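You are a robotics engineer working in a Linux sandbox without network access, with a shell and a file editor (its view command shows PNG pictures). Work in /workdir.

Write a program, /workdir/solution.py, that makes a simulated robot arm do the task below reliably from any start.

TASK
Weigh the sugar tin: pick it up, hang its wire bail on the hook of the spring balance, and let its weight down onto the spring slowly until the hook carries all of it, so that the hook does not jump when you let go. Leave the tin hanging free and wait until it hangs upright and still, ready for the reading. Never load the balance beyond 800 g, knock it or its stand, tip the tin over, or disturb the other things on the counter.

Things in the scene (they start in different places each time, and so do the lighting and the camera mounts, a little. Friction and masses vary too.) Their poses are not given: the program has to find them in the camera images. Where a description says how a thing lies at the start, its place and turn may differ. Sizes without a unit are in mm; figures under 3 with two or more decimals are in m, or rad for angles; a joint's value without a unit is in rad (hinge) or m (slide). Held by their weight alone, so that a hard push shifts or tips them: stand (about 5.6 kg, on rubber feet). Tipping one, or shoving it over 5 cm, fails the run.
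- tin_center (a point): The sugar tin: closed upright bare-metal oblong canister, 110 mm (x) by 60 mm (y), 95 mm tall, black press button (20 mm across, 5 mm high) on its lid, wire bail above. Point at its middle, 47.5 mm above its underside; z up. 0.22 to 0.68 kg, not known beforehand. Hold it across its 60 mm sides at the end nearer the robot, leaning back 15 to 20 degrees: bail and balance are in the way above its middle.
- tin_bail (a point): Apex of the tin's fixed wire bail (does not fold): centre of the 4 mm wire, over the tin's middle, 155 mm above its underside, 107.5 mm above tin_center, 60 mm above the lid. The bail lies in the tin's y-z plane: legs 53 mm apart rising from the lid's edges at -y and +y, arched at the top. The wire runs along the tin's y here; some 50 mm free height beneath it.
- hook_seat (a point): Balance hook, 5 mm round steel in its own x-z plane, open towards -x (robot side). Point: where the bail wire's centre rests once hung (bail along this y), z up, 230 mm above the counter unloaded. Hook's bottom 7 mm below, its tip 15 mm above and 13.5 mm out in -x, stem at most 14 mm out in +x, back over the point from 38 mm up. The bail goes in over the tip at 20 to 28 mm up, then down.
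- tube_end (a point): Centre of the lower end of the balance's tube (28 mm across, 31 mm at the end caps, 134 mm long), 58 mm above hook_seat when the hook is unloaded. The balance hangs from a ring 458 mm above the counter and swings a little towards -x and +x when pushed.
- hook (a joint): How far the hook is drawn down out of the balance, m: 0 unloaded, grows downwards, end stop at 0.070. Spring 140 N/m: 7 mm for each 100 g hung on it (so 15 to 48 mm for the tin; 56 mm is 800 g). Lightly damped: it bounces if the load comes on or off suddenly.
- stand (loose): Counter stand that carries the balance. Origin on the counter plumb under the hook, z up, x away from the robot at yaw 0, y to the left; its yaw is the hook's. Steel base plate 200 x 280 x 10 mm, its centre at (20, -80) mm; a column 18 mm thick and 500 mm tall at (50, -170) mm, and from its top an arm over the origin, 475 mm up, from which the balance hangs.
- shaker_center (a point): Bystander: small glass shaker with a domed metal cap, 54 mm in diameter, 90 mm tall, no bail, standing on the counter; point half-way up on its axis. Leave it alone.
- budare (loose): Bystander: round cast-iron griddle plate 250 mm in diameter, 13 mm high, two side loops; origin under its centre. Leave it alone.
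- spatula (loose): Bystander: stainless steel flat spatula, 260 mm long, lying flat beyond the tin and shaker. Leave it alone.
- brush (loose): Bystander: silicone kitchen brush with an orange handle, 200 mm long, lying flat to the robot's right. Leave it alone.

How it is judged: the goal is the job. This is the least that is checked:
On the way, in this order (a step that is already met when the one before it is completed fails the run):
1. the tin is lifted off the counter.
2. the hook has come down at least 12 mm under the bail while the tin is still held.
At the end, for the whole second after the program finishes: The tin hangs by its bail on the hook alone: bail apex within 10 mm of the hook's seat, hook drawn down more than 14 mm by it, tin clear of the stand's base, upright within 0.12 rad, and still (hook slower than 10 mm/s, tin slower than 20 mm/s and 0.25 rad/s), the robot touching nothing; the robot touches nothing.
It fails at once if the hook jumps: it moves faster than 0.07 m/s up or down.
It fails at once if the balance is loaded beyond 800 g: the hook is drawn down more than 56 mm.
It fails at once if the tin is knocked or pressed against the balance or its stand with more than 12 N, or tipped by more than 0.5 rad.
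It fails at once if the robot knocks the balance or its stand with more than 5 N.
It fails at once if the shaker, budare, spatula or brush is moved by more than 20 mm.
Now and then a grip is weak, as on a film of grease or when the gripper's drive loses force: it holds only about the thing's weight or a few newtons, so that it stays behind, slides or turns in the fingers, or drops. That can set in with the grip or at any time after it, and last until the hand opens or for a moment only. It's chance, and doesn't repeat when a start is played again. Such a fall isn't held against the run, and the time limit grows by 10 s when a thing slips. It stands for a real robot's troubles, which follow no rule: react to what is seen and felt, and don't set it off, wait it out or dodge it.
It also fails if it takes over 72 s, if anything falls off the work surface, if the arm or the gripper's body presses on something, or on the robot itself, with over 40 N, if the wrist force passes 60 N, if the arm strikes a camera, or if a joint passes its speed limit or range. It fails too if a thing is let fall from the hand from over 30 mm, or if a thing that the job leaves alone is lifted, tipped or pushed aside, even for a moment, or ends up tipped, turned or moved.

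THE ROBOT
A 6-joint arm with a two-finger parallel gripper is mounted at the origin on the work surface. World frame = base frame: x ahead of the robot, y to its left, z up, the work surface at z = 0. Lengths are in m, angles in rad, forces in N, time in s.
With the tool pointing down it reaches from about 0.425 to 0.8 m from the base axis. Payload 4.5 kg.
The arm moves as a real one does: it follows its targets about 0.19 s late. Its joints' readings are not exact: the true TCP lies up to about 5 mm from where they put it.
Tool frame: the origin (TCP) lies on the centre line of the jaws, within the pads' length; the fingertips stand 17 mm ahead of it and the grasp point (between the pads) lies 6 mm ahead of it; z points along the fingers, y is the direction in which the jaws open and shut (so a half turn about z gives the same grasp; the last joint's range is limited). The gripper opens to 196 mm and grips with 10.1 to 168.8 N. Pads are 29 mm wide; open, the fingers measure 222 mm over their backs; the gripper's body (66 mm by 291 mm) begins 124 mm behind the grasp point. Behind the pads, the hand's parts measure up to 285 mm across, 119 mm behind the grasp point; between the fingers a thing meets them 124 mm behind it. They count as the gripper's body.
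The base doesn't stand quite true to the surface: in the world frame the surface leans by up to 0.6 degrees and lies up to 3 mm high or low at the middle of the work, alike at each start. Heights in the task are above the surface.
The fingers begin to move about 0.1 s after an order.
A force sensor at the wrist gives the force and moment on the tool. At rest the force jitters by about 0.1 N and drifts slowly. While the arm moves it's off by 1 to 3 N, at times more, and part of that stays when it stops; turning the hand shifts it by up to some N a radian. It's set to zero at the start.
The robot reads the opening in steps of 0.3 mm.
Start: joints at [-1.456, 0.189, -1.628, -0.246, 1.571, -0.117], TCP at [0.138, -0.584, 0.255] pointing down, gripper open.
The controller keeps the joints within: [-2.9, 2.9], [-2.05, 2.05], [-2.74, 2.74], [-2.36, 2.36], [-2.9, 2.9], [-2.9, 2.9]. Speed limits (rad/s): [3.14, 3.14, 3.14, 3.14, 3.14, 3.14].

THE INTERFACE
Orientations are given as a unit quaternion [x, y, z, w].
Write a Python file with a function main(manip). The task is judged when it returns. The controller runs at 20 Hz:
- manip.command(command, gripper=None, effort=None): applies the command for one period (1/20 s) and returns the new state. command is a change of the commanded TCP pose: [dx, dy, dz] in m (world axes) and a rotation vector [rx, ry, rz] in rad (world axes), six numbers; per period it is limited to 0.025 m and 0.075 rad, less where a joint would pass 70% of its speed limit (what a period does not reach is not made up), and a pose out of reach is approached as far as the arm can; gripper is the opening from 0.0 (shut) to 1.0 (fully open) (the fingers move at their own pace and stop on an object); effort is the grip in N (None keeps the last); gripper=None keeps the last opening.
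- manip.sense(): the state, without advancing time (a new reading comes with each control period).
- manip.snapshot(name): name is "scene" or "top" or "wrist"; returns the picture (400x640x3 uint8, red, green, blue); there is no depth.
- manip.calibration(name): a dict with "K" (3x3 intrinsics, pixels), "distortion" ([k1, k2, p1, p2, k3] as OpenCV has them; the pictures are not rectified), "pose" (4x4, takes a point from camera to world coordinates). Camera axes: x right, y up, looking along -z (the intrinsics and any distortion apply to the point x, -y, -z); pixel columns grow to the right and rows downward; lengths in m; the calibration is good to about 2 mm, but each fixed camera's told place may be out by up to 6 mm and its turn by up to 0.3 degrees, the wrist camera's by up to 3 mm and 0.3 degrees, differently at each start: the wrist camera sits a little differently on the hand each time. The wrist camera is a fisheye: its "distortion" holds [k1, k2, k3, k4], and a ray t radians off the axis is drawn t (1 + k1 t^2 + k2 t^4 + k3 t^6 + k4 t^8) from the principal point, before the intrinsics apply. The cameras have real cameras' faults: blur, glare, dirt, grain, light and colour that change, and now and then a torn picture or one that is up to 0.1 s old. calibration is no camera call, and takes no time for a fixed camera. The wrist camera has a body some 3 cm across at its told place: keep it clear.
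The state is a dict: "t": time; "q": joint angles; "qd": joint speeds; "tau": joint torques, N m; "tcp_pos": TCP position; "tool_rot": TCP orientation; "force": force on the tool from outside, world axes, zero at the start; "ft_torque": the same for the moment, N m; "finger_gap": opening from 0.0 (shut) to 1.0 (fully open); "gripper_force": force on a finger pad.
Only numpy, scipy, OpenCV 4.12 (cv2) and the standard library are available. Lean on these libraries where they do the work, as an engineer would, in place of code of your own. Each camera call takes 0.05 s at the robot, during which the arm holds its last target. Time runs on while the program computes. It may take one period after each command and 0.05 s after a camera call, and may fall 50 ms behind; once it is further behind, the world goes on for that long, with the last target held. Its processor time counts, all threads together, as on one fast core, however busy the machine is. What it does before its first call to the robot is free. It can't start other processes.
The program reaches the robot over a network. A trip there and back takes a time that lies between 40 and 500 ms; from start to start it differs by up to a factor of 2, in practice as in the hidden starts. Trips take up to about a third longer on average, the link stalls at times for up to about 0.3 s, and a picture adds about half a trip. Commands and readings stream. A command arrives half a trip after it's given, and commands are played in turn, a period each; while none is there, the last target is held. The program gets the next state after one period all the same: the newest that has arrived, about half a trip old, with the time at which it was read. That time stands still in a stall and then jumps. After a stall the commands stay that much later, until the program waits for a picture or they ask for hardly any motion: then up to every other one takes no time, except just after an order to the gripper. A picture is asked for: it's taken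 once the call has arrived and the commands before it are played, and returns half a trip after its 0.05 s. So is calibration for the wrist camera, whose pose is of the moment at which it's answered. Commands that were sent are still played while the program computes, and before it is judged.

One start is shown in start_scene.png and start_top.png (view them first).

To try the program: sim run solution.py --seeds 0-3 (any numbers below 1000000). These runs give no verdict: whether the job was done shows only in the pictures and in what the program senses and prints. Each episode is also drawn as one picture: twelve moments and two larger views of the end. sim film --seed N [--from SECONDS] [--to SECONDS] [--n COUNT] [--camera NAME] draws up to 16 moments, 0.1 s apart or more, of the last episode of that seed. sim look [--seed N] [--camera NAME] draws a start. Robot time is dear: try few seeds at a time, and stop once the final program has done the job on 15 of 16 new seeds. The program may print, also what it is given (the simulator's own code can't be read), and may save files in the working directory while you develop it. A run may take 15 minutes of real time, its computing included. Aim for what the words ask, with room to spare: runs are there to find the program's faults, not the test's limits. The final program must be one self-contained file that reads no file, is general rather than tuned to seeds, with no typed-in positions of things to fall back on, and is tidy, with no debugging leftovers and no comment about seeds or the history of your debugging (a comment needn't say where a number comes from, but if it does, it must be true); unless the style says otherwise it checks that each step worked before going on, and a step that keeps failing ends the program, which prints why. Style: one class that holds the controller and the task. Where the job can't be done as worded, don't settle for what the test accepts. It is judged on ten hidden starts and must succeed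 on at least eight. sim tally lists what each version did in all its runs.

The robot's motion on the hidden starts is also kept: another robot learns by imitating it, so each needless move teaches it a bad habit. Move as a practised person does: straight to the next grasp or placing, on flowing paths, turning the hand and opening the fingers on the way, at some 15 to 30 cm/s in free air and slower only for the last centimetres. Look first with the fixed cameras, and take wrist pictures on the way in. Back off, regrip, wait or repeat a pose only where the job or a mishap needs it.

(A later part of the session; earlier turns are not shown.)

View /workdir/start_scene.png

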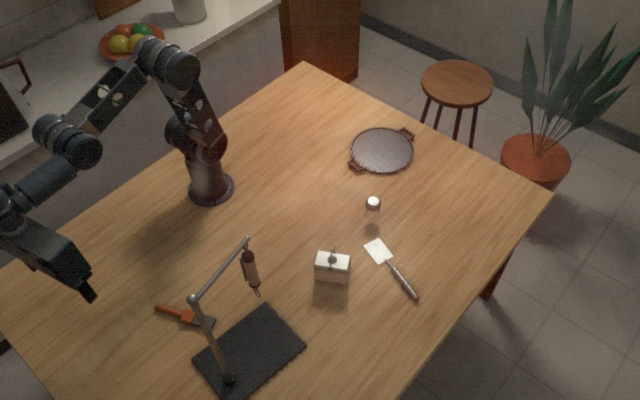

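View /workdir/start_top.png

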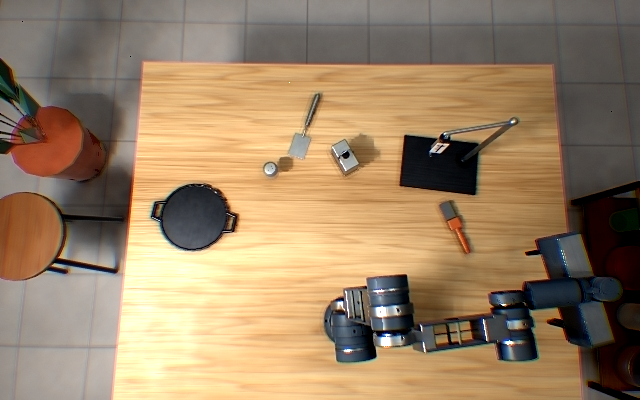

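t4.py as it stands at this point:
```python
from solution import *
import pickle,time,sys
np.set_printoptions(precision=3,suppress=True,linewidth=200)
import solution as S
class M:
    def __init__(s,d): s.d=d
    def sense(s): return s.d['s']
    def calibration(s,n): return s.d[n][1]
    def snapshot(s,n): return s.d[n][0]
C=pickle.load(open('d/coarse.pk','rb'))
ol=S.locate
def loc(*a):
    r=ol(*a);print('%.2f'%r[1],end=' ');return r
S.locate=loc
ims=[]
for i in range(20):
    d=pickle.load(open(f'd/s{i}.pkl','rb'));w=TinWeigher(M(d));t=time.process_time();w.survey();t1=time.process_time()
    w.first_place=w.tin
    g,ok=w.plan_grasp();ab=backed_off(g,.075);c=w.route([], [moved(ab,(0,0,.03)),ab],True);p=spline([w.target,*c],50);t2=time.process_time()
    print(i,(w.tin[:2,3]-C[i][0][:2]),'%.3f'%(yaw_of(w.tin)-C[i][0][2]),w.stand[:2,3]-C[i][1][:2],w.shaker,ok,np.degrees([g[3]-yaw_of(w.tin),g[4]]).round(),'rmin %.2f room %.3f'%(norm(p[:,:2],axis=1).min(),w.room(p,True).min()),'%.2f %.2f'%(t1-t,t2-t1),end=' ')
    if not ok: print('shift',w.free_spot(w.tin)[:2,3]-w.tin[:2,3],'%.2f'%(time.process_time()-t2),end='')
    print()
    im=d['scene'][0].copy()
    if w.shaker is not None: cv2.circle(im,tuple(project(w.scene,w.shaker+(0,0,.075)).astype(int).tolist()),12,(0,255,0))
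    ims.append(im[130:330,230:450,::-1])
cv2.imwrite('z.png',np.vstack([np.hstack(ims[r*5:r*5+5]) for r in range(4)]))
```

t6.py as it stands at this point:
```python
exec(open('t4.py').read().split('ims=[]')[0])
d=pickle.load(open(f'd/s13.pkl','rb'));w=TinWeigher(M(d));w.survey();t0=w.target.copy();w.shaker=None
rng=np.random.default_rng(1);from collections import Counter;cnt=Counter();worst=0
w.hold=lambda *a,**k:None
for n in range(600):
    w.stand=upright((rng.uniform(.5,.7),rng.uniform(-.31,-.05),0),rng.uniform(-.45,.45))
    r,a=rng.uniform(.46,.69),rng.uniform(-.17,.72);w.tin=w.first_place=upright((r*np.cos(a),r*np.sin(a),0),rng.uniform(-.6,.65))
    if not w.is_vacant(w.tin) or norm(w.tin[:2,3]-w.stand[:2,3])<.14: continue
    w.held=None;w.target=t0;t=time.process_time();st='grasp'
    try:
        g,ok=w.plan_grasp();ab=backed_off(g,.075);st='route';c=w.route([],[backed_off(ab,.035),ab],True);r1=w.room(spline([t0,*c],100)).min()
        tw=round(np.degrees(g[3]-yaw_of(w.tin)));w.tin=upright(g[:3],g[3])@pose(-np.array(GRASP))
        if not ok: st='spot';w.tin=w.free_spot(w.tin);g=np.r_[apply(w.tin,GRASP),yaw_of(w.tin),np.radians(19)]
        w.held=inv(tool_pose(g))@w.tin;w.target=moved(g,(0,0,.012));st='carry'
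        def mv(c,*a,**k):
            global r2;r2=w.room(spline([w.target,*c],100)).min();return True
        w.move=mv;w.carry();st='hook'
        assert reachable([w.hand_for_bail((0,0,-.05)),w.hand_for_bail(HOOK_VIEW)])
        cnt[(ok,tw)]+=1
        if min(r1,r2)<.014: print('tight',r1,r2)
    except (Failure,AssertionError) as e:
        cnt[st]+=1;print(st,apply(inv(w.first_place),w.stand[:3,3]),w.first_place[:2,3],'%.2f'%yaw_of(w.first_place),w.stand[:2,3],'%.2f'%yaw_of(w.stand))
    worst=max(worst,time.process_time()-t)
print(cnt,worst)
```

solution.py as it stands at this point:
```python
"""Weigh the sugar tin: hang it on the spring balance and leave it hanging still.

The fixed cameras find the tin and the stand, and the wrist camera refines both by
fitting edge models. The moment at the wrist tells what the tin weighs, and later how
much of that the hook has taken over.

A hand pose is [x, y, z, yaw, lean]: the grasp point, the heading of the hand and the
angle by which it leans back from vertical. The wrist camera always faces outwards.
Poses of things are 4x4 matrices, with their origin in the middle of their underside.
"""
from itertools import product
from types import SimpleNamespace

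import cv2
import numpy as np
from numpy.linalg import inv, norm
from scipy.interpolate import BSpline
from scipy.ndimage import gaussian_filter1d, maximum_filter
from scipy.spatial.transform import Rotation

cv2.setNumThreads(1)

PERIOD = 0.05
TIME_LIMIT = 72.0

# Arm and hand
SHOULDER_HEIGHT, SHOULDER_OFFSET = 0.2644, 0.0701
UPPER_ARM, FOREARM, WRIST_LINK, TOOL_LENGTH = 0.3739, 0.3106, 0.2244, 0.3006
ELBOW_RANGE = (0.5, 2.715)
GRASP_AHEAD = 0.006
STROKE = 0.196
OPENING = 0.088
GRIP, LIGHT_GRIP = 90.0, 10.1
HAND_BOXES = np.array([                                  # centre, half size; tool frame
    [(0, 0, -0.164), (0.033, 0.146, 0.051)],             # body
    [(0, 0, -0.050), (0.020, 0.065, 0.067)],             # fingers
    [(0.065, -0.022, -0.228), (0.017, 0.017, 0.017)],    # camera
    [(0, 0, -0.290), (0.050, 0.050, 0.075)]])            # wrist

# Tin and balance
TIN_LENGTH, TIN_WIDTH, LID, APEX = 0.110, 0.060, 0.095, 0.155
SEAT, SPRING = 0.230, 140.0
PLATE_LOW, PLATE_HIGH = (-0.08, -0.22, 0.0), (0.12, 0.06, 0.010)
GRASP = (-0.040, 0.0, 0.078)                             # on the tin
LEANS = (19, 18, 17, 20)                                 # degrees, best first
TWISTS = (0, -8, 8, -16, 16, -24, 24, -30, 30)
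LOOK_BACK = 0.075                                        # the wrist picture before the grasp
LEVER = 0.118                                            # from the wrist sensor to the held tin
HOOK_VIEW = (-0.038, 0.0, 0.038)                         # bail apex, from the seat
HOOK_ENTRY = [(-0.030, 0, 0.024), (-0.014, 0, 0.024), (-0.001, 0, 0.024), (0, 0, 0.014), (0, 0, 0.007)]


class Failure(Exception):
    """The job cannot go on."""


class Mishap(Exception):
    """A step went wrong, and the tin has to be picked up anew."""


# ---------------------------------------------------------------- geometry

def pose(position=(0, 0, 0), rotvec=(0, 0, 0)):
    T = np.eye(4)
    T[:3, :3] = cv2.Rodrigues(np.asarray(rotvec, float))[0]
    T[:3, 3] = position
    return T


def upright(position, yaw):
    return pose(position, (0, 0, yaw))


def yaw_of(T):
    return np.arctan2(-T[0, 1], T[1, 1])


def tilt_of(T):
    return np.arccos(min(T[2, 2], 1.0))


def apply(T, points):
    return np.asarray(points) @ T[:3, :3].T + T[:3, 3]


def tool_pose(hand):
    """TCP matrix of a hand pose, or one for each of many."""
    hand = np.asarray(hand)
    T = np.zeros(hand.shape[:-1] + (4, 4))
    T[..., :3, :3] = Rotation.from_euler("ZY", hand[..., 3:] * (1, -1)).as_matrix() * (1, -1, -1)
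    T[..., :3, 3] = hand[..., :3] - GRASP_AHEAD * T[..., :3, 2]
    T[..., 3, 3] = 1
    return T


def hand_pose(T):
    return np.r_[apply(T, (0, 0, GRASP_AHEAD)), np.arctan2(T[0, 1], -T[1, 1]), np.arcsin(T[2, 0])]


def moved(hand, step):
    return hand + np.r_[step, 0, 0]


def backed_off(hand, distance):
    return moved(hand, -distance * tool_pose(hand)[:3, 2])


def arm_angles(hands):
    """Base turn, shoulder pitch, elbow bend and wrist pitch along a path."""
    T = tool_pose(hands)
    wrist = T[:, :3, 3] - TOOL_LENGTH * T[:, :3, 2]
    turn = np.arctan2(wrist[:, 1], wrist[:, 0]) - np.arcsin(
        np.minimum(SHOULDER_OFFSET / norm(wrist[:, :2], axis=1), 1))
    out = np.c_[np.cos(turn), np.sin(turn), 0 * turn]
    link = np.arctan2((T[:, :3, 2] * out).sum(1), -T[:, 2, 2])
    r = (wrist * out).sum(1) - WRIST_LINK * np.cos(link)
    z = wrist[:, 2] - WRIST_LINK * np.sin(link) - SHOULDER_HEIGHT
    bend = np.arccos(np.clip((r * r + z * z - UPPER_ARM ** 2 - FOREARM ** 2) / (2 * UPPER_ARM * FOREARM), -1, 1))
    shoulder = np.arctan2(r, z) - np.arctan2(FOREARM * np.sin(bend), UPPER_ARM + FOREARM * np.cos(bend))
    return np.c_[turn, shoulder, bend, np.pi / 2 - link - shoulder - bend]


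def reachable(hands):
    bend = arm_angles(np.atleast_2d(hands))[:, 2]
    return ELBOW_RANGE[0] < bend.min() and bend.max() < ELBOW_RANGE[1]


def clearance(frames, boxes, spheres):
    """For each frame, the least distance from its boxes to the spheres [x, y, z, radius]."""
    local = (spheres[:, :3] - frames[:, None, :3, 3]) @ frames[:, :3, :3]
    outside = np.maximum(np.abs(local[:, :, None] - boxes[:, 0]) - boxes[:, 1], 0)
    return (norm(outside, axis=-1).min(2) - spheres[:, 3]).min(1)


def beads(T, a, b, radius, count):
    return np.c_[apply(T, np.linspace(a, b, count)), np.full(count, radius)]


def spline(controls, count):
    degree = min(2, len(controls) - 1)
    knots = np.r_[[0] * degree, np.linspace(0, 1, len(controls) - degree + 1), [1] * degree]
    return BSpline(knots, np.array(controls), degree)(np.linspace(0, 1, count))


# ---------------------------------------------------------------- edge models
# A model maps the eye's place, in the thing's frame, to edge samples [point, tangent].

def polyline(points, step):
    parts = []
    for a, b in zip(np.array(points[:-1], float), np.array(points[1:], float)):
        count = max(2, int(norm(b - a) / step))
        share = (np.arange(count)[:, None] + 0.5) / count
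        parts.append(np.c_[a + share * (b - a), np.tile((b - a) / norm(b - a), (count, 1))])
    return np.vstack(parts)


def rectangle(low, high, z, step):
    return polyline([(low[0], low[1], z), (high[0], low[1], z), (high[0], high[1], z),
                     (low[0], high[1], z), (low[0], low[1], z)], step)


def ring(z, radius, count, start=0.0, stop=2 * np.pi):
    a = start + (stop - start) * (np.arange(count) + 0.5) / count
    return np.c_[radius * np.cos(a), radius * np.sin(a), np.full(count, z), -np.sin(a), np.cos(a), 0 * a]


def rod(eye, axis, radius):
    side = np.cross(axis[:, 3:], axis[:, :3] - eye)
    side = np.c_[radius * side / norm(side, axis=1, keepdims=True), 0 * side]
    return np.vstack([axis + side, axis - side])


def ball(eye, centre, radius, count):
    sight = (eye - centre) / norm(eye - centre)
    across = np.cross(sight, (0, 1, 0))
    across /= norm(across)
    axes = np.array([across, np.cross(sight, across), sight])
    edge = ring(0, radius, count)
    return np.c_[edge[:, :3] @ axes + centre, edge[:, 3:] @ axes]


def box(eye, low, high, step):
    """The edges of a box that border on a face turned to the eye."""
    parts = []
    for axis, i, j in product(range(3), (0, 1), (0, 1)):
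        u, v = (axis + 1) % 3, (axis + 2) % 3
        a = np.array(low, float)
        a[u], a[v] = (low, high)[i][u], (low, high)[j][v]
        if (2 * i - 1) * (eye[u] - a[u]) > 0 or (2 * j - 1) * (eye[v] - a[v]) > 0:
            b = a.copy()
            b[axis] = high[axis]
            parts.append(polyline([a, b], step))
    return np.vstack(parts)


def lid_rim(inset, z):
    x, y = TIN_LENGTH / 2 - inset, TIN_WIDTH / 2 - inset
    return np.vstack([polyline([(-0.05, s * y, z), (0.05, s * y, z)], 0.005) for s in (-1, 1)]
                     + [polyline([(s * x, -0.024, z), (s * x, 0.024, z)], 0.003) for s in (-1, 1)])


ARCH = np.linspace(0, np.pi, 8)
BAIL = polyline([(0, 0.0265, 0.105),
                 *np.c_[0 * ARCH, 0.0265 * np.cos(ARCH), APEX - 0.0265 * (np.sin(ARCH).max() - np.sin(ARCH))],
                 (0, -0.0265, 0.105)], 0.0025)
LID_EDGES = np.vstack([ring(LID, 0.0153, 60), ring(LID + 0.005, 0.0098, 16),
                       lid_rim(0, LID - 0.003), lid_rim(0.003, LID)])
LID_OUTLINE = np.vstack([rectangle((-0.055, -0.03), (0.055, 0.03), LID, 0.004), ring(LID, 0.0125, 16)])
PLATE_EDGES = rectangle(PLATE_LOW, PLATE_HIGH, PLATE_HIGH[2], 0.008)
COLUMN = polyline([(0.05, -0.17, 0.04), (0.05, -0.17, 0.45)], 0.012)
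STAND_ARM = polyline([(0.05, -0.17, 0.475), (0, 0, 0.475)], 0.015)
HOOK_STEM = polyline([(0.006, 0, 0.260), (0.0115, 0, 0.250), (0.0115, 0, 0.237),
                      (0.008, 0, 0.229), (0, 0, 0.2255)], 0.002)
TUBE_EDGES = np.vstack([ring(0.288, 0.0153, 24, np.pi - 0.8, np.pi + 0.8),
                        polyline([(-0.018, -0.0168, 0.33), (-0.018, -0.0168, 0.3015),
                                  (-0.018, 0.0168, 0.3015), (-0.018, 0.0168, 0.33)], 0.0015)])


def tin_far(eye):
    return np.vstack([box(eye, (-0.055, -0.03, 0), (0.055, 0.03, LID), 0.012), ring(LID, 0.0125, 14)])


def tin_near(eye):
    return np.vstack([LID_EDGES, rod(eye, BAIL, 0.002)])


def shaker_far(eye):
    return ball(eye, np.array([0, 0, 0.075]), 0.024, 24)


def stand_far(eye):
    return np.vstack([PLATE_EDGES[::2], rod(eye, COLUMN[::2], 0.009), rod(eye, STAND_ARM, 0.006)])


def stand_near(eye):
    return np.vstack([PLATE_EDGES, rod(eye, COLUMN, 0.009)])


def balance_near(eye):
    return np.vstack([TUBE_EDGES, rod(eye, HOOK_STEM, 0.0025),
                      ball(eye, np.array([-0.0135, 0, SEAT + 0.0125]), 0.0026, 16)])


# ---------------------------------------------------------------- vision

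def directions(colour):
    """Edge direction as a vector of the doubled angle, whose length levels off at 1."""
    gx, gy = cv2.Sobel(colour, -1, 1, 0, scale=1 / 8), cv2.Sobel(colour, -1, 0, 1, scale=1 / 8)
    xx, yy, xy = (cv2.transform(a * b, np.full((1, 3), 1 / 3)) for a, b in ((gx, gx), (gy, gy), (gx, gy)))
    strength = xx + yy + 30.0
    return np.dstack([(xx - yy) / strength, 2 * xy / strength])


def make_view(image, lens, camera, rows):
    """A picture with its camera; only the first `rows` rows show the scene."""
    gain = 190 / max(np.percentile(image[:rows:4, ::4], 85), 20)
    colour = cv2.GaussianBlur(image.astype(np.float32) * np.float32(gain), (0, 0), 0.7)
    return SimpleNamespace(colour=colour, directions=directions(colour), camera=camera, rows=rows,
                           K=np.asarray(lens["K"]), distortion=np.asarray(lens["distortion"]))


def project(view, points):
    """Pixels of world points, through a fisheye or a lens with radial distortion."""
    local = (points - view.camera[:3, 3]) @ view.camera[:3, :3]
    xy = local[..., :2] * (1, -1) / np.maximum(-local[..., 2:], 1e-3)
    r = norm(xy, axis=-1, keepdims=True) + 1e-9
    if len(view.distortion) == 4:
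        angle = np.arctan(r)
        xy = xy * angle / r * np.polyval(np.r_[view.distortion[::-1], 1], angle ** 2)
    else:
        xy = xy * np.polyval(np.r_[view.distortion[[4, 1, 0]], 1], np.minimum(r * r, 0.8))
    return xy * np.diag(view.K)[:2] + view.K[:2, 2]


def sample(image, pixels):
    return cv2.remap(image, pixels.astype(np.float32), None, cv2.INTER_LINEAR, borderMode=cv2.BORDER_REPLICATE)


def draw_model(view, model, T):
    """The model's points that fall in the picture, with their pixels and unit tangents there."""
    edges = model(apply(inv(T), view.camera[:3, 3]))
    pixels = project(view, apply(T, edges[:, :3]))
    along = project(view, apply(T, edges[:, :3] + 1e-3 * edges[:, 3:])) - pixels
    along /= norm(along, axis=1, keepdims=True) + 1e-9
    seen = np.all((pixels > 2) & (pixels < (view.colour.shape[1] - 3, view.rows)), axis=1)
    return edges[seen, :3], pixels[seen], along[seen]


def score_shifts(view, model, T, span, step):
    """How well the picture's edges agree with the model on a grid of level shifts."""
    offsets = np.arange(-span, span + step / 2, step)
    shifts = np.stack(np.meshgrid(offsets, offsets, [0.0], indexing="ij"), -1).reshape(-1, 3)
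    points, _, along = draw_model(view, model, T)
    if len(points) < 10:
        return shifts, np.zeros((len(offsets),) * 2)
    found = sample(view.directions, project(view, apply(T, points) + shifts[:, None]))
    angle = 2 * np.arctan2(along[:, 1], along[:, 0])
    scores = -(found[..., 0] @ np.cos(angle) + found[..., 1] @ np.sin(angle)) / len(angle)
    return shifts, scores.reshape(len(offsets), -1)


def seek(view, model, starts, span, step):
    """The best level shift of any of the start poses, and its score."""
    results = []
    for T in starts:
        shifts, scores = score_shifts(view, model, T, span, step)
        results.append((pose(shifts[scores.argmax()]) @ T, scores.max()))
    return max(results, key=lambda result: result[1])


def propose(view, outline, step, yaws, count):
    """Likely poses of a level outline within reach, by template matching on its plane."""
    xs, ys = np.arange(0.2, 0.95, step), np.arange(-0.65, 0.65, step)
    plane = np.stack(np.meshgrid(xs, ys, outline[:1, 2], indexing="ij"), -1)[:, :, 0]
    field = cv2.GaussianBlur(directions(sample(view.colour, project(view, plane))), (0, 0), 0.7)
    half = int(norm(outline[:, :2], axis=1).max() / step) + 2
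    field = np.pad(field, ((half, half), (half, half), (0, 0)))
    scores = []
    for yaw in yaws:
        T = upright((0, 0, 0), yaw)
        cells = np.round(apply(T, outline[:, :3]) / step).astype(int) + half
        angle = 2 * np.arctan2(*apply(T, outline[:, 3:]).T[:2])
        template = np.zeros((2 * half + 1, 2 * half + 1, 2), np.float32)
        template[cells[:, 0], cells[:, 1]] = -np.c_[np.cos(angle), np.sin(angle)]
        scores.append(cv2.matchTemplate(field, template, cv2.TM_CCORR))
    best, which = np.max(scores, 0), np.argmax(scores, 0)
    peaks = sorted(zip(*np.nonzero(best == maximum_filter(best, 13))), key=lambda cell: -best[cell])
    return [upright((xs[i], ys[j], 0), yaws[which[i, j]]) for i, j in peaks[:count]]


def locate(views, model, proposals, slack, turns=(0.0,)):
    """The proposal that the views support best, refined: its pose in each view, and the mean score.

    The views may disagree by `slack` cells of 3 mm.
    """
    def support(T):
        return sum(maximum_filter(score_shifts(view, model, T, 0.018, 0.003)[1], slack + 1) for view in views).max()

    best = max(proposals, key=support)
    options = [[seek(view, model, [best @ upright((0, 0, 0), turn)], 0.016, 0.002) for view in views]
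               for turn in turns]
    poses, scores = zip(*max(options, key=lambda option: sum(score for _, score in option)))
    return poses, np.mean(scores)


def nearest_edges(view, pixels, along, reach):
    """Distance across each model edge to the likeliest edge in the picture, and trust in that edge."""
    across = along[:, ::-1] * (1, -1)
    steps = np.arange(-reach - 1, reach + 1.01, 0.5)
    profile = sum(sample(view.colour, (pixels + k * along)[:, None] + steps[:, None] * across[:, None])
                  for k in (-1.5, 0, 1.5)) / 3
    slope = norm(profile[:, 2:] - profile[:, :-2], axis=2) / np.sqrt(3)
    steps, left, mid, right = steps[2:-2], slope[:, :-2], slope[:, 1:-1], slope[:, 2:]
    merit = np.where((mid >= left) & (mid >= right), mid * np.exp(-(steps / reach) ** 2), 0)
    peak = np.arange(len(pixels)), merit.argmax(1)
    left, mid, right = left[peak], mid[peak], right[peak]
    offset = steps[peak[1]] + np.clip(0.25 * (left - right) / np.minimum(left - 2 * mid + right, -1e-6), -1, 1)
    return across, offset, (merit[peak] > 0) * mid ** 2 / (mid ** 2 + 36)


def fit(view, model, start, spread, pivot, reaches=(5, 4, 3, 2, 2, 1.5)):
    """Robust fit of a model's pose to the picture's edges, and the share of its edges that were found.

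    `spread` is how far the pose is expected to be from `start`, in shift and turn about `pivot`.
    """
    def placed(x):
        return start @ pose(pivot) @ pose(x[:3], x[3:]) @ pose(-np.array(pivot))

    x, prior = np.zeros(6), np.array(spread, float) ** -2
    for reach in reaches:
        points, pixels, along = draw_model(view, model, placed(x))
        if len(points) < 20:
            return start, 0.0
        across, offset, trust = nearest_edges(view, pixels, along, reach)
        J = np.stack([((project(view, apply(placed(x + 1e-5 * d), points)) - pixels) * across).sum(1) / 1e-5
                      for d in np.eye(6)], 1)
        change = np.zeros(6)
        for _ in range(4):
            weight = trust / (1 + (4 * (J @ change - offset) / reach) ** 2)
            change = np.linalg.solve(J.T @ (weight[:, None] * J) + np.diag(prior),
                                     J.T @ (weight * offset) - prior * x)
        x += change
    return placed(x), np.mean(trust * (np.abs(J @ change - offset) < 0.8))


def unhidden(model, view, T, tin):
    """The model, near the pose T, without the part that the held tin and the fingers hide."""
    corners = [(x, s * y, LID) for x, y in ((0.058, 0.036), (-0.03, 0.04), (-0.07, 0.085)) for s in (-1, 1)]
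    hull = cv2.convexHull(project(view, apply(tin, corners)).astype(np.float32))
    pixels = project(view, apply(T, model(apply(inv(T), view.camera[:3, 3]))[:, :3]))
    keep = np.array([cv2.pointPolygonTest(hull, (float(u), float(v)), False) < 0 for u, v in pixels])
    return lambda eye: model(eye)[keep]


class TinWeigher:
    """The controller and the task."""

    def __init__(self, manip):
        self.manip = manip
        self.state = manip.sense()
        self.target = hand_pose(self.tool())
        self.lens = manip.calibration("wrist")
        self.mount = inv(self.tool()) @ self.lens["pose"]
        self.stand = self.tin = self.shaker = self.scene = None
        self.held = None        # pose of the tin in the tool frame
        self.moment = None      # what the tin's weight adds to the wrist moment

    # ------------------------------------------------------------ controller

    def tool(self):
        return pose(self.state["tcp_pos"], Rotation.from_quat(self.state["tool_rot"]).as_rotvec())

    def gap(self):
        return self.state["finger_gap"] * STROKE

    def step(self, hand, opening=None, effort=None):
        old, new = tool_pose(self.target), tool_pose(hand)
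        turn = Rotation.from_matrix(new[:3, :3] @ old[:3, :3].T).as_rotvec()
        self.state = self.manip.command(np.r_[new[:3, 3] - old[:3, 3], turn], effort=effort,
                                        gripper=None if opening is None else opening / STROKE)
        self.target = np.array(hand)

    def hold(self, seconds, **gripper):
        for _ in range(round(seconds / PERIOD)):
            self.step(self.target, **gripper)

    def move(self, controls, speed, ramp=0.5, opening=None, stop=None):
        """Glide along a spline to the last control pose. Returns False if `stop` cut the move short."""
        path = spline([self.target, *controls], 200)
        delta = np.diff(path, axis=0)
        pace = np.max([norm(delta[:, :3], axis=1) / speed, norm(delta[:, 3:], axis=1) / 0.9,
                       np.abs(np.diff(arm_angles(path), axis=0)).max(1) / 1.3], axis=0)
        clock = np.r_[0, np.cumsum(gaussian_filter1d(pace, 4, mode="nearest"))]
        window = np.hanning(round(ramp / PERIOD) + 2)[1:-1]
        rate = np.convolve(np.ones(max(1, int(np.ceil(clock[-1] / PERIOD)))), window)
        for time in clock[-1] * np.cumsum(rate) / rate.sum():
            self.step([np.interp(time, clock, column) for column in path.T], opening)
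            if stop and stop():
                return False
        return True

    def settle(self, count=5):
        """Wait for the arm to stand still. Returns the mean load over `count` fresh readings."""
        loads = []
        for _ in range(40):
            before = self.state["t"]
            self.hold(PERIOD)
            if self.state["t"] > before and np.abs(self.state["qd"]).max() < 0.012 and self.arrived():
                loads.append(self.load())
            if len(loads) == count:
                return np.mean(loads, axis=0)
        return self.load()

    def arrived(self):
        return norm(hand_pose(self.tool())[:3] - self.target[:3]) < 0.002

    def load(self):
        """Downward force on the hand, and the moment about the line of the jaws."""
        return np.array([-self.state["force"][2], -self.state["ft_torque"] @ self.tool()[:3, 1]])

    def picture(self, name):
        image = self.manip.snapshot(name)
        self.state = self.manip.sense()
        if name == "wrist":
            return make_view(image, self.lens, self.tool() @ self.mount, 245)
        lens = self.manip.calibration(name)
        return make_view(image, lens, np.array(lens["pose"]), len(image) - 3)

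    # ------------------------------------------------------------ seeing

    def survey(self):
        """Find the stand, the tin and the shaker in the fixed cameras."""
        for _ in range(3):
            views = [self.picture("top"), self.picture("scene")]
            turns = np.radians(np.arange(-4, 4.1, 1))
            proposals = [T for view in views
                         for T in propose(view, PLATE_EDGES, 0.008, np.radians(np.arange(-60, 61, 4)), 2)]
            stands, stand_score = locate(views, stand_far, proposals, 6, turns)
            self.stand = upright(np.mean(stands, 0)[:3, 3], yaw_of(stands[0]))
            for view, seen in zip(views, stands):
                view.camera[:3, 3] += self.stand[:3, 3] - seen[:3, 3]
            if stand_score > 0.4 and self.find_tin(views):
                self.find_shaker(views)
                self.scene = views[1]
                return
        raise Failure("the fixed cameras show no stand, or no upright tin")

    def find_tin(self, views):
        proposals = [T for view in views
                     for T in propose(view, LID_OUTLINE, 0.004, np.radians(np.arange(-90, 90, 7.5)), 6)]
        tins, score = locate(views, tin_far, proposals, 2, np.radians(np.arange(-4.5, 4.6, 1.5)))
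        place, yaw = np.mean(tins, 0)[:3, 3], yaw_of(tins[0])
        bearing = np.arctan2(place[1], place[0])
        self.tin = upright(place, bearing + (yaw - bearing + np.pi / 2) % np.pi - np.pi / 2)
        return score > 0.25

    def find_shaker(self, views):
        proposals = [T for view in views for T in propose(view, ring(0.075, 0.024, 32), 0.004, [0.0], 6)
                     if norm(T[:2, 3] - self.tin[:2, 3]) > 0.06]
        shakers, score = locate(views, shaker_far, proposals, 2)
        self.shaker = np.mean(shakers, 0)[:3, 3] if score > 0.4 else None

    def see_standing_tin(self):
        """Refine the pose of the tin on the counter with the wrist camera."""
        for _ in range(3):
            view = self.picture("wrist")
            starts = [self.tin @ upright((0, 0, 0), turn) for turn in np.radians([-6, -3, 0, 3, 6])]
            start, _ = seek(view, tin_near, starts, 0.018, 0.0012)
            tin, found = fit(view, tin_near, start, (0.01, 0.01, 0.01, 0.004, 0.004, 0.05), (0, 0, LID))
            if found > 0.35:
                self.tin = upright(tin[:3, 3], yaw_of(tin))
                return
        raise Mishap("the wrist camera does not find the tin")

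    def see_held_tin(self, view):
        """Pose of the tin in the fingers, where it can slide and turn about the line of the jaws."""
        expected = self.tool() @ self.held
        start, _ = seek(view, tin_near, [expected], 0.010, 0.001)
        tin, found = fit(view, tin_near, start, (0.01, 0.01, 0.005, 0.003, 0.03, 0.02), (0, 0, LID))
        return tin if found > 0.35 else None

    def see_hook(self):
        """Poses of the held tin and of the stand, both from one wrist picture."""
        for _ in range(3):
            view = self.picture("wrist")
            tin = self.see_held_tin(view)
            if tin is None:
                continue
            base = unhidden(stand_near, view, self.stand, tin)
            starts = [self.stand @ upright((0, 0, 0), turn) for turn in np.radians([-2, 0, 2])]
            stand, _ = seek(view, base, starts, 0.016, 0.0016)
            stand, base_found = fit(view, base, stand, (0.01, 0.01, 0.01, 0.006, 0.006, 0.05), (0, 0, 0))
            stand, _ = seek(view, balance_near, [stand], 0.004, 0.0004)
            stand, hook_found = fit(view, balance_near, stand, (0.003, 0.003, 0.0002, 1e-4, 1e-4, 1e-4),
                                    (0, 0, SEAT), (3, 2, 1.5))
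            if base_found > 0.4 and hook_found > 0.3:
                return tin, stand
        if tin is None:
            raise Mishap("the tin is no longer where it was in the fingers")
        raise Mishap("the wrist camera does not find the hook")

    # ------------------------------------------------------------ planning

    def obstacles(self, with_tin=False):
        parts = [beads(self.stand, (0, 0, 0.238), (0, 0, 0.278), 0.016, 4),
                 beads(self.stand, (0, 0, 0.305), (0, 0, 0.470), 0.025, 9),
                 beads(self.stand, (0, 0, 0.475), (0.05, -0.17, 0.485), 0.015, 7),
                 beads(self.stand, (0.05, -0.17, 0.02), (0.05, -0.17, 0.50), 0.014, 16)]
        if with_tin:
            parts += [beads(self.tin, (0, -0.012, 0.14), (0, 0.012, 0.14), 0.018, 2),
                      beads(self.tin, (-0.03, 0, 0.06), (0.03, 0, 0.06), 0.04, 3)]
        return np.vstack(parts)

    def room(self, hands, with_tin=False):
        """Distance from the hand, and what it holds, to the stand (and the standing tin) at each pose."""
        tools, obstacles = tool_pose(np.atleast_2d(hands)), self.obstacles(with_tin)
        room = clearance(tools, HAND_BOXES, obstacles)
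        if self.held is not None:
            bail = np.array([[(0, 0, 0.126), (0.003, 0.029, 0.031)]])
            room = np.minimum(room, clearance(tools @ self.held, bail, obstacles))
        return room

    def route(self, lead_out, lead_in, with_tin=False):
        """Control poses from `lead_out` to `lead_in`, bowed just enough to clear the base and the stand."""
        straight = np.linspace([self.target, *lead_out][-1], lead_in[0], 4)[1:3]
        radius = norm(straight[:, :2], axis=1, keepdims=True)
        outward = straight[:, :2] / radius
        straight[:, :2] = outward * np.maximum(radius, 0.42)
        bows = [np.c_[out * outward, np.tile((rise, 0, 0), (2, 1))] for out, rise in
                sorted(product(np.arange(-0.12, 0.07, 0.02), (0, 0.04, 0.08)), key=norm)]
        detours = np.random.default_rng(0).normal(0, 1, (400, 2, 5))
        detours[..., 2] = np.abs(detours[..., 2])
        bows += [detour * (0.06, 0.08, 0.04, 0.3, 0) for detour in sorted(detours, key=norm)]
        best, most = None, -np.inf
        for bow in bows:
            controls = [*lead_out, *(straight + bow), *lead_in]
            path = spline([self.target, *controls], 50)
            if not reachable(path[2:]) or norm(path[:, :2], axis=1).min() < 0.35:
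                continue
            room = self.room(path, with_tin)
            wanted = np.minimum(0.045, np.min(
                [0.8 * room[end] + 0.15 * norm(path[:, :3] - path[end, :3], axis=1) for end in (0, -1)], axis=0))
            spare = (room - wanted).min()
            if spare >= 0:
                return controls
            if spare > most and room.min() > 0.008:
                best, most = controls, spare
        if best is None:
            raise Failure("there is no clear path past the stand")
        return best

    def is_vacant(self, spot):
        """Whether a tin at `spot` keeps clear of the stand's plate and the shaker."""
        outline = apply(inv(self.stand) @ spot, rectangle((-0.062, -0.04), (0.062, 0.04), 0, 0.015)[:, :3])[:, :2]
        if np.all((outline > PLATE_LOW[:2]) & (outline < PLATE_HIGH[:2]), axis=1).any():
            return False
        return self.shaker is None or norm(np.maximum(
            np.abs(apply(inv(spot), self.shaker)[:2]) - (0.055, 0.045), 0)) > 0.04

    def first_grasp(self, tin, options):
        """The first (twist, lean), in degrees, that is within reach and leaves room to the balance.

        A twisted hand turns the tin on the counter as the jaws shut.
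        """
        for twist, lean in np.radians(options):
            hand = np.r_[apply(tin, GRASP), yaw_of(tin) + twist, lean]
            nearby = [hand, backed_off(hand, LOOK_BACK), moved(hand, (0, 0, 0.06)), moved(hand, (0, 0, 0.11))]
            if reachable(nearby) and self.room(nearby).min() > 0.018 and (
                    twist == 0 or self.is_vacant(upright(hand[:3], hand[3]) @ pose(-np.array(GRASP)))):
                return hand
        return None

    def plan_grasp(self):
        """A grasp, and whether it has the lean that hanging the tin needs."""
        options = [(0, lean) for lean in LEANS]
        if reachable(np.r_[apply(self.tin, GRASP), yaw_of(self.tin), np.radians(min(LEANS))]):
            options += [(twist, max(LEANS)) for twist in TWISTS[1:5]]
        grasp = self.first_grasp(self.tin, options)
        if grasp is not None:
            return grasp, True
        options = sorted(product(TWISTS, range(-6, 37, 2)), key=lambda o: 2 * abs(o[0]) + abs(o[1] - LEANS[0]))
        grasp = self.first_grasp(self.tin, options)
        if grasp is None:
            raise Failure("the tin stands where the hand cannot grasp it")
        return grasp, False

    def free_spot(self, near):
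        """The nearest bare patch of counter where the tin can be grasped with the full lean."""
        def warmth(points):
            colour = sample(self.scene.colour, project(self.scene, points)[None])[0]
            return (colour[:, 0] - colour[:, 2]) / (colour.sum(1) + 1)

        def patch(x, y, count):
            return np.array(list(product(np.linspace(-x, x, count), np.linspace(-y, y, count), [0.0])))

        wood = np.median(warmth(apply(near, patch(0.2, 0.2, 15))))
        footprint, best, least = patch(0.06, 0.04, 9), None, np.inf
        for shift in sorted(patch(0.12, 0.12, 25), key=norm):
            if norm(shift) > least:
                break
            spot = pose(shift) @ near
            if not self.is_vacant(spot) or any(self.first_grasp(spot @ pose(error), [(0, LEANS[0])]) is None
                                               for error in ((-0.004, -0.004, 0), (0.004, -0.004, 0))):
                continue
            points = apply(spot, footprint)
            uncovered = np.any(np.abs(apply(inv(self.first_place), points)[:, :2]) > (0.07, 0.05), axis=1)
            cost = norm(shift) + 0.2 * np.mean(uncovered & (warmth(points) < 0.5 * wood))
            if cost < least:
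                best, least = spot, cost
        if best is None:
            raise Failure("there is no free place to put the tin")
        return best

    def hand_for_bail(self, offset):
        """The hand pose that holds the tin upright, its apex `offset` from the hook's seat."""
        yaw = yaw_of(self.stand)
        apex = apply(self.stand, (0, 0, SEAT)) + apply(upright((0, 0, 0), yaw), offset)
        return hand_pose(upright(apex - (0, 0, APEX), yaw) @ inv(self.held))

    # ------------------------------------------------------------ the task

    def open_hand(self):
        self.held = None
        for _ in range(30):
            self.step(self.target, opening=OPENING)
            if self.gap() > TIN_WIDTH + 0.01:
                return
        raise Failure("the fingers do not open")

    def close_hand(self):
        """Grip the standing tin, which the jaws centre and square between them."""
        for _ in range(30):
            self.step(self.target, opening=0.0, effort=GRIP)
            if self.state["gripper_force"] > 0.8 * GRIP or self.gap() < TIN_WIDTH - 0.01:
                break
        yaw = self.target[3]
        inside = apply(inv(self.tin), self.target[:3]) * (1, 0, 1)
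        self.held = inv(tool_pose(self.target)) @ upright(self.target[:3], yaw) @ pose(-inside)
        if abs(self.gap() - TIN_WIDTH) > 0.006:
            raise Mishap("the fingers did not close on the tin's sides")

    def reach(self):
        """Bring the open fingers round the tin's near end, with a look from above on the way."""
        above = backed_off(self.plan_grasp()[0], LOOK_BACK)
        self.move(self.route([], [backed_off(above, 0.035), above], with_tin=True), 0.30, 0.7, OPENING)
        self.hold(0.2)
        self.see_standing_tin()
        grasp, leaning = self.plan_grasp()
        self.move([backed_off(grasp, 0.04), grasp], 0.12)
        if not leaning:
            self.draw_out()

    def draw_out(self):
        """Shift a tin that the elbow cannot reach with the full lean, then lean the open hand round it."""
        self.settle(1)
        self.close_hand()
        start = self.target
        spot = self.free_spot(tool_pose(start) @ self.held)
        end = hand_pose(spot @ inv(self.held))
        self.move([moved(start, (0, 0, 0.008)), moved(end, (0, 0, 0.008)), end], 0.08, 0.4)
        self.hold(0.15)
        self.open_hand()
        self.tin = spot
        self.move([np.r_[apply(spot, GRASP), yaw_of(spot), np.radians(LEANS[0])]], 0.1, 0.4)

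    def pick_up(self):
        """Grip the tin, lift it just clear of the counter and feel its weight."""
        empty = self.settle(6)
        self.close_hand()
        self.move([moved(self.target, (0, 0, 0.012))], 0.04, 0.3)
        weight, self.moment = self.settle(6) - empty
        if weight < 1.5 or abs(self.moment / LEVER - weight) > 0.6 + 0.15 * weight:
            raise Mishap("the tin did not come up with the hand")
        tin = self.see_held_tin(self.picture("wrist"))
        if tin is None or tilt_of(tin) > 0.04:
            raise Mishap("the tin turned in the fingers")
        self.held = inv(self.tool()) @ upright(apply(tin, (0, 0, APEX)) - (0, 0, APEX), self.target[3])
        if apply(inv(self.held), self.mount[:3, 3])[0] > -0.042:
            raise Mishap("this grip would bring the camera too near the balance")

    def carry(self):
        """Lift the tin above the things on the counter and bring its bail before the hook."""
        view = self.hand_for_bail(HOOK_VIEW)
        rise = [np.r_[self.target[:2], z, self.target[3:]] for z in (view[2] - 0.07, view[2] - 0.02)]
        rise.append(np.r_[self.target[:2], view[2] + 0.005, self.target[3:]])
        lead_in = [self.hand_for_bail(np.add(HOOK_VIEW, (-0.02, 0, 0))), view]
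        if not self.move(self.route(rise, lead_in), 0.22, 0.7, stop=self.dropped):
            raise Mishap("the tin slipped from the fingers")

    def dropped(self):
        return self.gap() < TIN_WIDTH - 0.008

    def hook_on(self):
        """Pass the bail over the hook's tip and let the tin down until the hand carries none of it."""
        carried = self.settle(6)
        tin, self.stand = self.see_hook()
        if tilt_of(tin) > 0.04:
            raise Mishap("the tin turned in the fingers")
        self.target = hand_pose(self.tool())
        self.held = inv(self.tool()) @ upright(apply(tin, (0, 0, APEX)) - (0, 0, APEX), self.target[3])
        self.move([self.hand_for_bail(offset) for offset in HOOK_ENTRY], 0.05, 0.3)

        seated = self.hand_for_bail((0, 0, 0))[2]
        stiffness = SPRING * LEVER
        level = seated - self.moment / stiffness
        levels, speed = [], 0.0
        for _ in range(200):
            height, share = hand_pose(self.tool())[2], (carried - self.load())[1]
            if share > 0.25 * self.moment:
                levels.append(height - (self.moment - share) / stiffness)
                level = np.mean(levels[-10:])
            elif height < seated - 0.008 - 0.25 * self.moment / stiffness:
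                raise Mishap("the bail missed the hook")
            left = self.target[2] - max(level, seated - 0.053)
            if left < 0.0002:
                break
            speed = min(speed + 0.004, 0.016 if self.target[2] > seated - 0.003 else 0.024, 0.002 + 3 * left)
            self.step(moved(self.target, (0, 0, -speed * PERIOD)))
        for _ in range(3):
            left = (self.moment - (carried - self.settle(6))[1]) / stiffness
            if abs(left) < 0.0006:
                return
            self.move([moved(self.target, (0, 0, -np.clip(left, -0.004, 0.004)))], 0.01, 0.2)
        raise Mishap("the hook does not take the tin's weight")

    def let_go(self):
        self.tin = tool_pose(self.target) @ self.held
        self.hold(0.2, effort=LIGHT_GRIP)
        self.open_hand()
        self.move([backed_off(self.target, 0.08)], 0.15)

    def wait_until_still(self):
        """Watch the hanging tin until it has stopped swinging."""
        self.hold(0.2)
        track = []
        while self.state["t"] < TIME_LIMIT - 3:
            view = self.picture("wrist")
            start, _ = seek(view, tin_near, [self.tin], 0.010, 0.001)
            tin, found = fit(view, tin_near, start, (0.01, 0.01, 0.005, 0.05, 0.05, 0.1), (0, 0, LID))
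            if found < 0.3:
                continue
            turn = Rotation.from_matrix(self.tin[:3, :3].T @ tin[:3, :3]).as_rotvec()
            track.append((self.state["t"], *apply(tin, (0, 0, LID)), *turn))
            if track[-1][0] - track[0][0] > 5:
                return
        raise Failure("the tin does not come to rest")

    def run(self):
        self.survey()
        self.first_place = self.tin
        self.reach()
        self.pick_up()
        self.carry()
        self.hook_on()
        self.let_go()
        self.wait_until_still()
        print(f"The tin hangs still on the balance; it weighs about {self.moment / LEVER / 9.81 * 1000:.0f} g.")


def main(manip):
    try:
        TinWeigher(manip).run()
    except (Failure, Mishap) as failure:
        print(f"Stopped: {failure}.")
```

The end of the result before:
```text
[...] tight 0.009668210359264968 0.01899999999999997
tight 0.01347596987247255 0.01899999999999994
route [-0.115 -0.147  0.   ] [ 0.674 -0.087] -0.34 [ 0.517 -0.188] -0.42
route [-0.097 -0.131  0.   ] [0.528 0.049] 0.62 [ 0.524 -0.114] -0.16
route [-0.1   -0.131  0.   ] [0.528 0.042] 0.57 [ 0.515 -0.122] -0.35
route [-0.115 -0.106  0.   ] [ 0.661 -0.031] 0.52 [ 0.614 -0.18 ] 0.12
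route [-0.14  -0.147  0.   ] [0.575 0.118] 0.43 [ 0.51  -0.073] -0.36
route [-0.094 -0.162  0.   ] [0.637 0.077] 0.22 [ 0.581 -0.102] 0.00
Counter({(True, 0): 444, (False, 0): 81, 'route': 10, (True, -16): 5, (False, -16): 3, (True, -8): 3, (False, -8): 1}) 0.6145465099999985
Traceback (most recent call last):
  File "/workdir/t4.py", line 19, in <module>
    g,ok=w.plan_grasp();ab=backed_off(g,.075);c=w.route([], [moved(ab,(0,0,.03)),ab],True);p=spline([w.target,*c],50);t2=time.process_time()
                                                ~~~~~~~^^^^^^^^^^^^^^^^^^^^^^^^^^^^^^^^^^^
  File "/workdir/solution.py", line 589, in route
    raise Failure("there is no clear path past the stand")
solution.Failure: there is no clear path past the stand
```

```bash
cd /workdir; python3 - <<'E'
s=open('solution.py').read()
s=s.replace('''        self.move(self.route([], [backed_off(above, 0.035), above], with_tin=True), 0.30, 0.7, OPENING)
''','''        lead_in = [backed_off(above, 0.035), above]
        if self.room(lead_in).min() < 0.045:
            lead_in = [above]
        self.move(self.route([], lead_in, with_tin=True), 0.30, 0.7, OPENING)
''').replace("(0.06, 0.08, 0.04, 0.3, 0)","(0.07, 0.12, 0.04, 0.3, 0)")
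open('solution.py','w').write(s)
for f in('t4.py','t6.py'):
    s=open(f).read()
    s=s.replace("[moved(ab,(0,0,.03)),ab]","[backed_off(ab,.035),ab]").replace("[backed_off(ab,.035),ab]","([backed_off(ab,.035),ab] if w.room([backed_off(ab,.035),ab]).min()>.045 else [ab])")
    open(f,'w').write(s)
E
export OMP_NUM_THREADS=1; python3 t4.py | cut -c1-200 | tail -3; python3 t6.py
cat > dbg.py <<'E'

import pickle as _pk, traceback as _tb
class _Rec:
    def __init__(s,m): s.m=m; s.log=[]; s.pics=[]; s.w=None; s.ev=[]; s.cal={}; s.fits=[]
    def sense(s): return s.m.sense()
    def calibration(s,n): s.cal[n]=s.m.calibration(n); return s.cal[n]
    def snapshot(s,n):
        im=s.m.snapshot(n); s.pics.append((n,im,s.m.sense(),s.ev[-1][0] if s.ev else '')); return im
    def command(s,c,gripper=None,effort=None):
        st=s.m.command(c,gripper=gripper,effort=effort); s.log.append((s.w.target.copy(),st,gripper,effort)); return st
def main(manip):
    global fit
    r=_Rec(manip); w=TinWeigher(r); r.w=w
    _fit=fit
    def fit(view,model,*a,**k):
        T,q=_fit(view,model,*a,**k); r.fits.append((len(r.pics)-1,model.__name__,T,q,a[0])); return T,q
    def wrap(n):
        f=getattr(w,n)
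        def g(*a,**k):
            r.ev.append((n,w.state['t'],len(r.log)))
            try: return f(*a,**k)
            except Mishap as e:
                if not hasattr(e,'seen'): e.seen=1; print('MISHAP',n,'%.1f'%w.state['t'],e)
                raise
        setattr(w,n,g)
    for n in 'survey reach draw_out pick_up carry hook_on let_down let_go wait_until_still recover set_down'.split():
        if hasattr(w,n): wrap(n)
    try: w.run()
    except (Failure,Mishap) as e: print('STOP',e)
    except BaseException: print(_tb.format_exc()[-600:])
    finally:
        tag='%08d'%(abs(r.cal['top']['pose'][0,3])*1e8%1e8)
        _pk.dump(dict(log=r.log,pics=r.pics,ev=r.ev,cal=r.cal,fits=r.fits,w={k:v for k,v in vars(w).items() if isinstance(v,(np.ndarray,float))}),open('d/tmp_%s.pk'%tag,'wb'))
        print('TAG',tag,' '.join('%s@%.1f'%e[:2] for e in r.ev))
E
cat > go.sh <<'E'
cat ${2:-solution.py} dbg.py > dev.py
sim run dev.py --seeds $1 > last.log
python3 - <<'P'
import re,os
t=open('last.log').read()
for m in re.finditer(r'seed (\d+): (.*?)(?=\nseed |\Z)',t,re.S):
    g=re.search(r'TAG (\d+)',m[2])
    if g and os.path.exists(f'd/tmp_{g[1]}.pk'): os.replace(f'd/tmp_{g[1]}.pk',f'd/r{m[1]}.pk')
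print(t.replace('(forces smoothed over 0.04 s; joint_speed as a share of its limit)','').replace('  printed:\n',''))
P
E
bash go.sh 13,15
```

```text
0.64 0.67 0.46 16 [0.001 0.002] -0.009 [-0.001 -0.   ] [0.545 0.015 0.   ] False [ 0. 14.] rmin 0.37 room 0.018 0.62 0.00 shift [0.02 0.02] 0.01
0.71 0.58 0.72 17 [-0.003  0.002] 0.061 [ 0. -0.] [0.528 0.267 0.   ] False [ 0. 12.] rmin 0.39 room 0.016 0.61 0.01 shift [ 0.05 -0.01] 0.02
0.68 0.52 0.62 
0.72 0.59 0.75 route [-0.119 -0.142  0.   ] [ 0.557 -0.034] 0.61 [ 0.541 -0.218] 0.04
tight 0.008658152904859759 0.01899999999999999
route [-0.093 -0.173  0.   ] [0.682 0.067] -0.27 [ 0.547 -0.075] -0.20
route [-0.077 -0.168  0.   ] [ 0.66  -0.093] -0.21 [ 0.55  -0.242] -0.44
tight 0.022068855329099177 0.012774400632564086
tight 0.010215890463555193 0.01899999999999997
tight 0.013415026189331686 0.008910467909091814
route [-0.115 -0.147  0.   ] [ 0.674 -0.087] -0.34 [ 0.517 -0.188] -0.42
route [-0.097 -0.131  0.   ] [0.528 0.049] 0.62 [ 0.524 -0.114] -0.16
route [-0.1   -0.131  0.   ] [0.528 0.042] 0.57 [ 0.515 -0.122] -0.35
route [-0.115 -0.106  0.   ] [ 0.661 -0.031] 0.52 [ 0.614 -0.18 ] 0.12
route [-0.14  -0.147  0.   ] [0.575 0.118] 0.43 [ 0.51  -0.073] -0.36
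route [-0.094 -0.162  0.   ] [0.637 0.077] 0.22 [ 0.581 -0.102] 0.00
Counter({(True, 0): 444, (False, 0): 81, 'route': 9, (True, -16): 5, (True, -8): 4, (False, -16): 3, (False, -8): 1}) 0.6359971799999995
seed 13: ran (24.7 s, 0.98 s of it while the program computed)
  peaks : {'wrist_N': 7.55, 'joint_speed': 0.38}
    The tin hangs still on the balance; it weighs about 663 g.
    TAG 17476291 survey@0.0 reach@0.3 pick_up@5.8 carry@8.3 hook_on@10.5 let_go@16.2 wait_until_still@17.7
seed 15: ran (28.07 s, 0.97 s of it while the program computed)
  peaks : {'wrist_N': 6.97, 'joint_speed': 0.39}
    The tin hangs still on the balance; it weighs about 641 g.
    TAG 14789925 survey@0.0 reach@0.4 draw_out@6.0 pick_up@9.2 carry@12.0 hook_on@14.3 let_go@19.6 wait_until_still@21.1
seed 13 drawn, picture: /workdir/pics/film_27_13.png
seed 15 drawn, picture: /workdir/pics/film_27_15.png
2 run

Traceback (most recent call last):
  File "/workdir/t4.py", line 19, in <module>
    g,ok=w.plan_grasp();ab=backed_off(g,.075);c=w.route([], ([backed_off(ab,.035),ab] if w.room([backed_off(ab,.035),ab]).min()>.045 else [ab]),True);p=spline([w.target,*c],50);t2=time.process_time()
                                                ~~~~~~~^^^^^^^^^^^^^^^^^^^^^^^^^^^^^^^^^^^^^^^^^^^^^^^^^^^^^^^^^^^^^^^^^^^^^^^^^^^^^^^^^^^^^^^^^^^^^^
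  File "/workdir/solution.py", line 589, in route
    raise Failure("there is no clear path past the stand")
solution.Failure: there is no clear path past the stand
```

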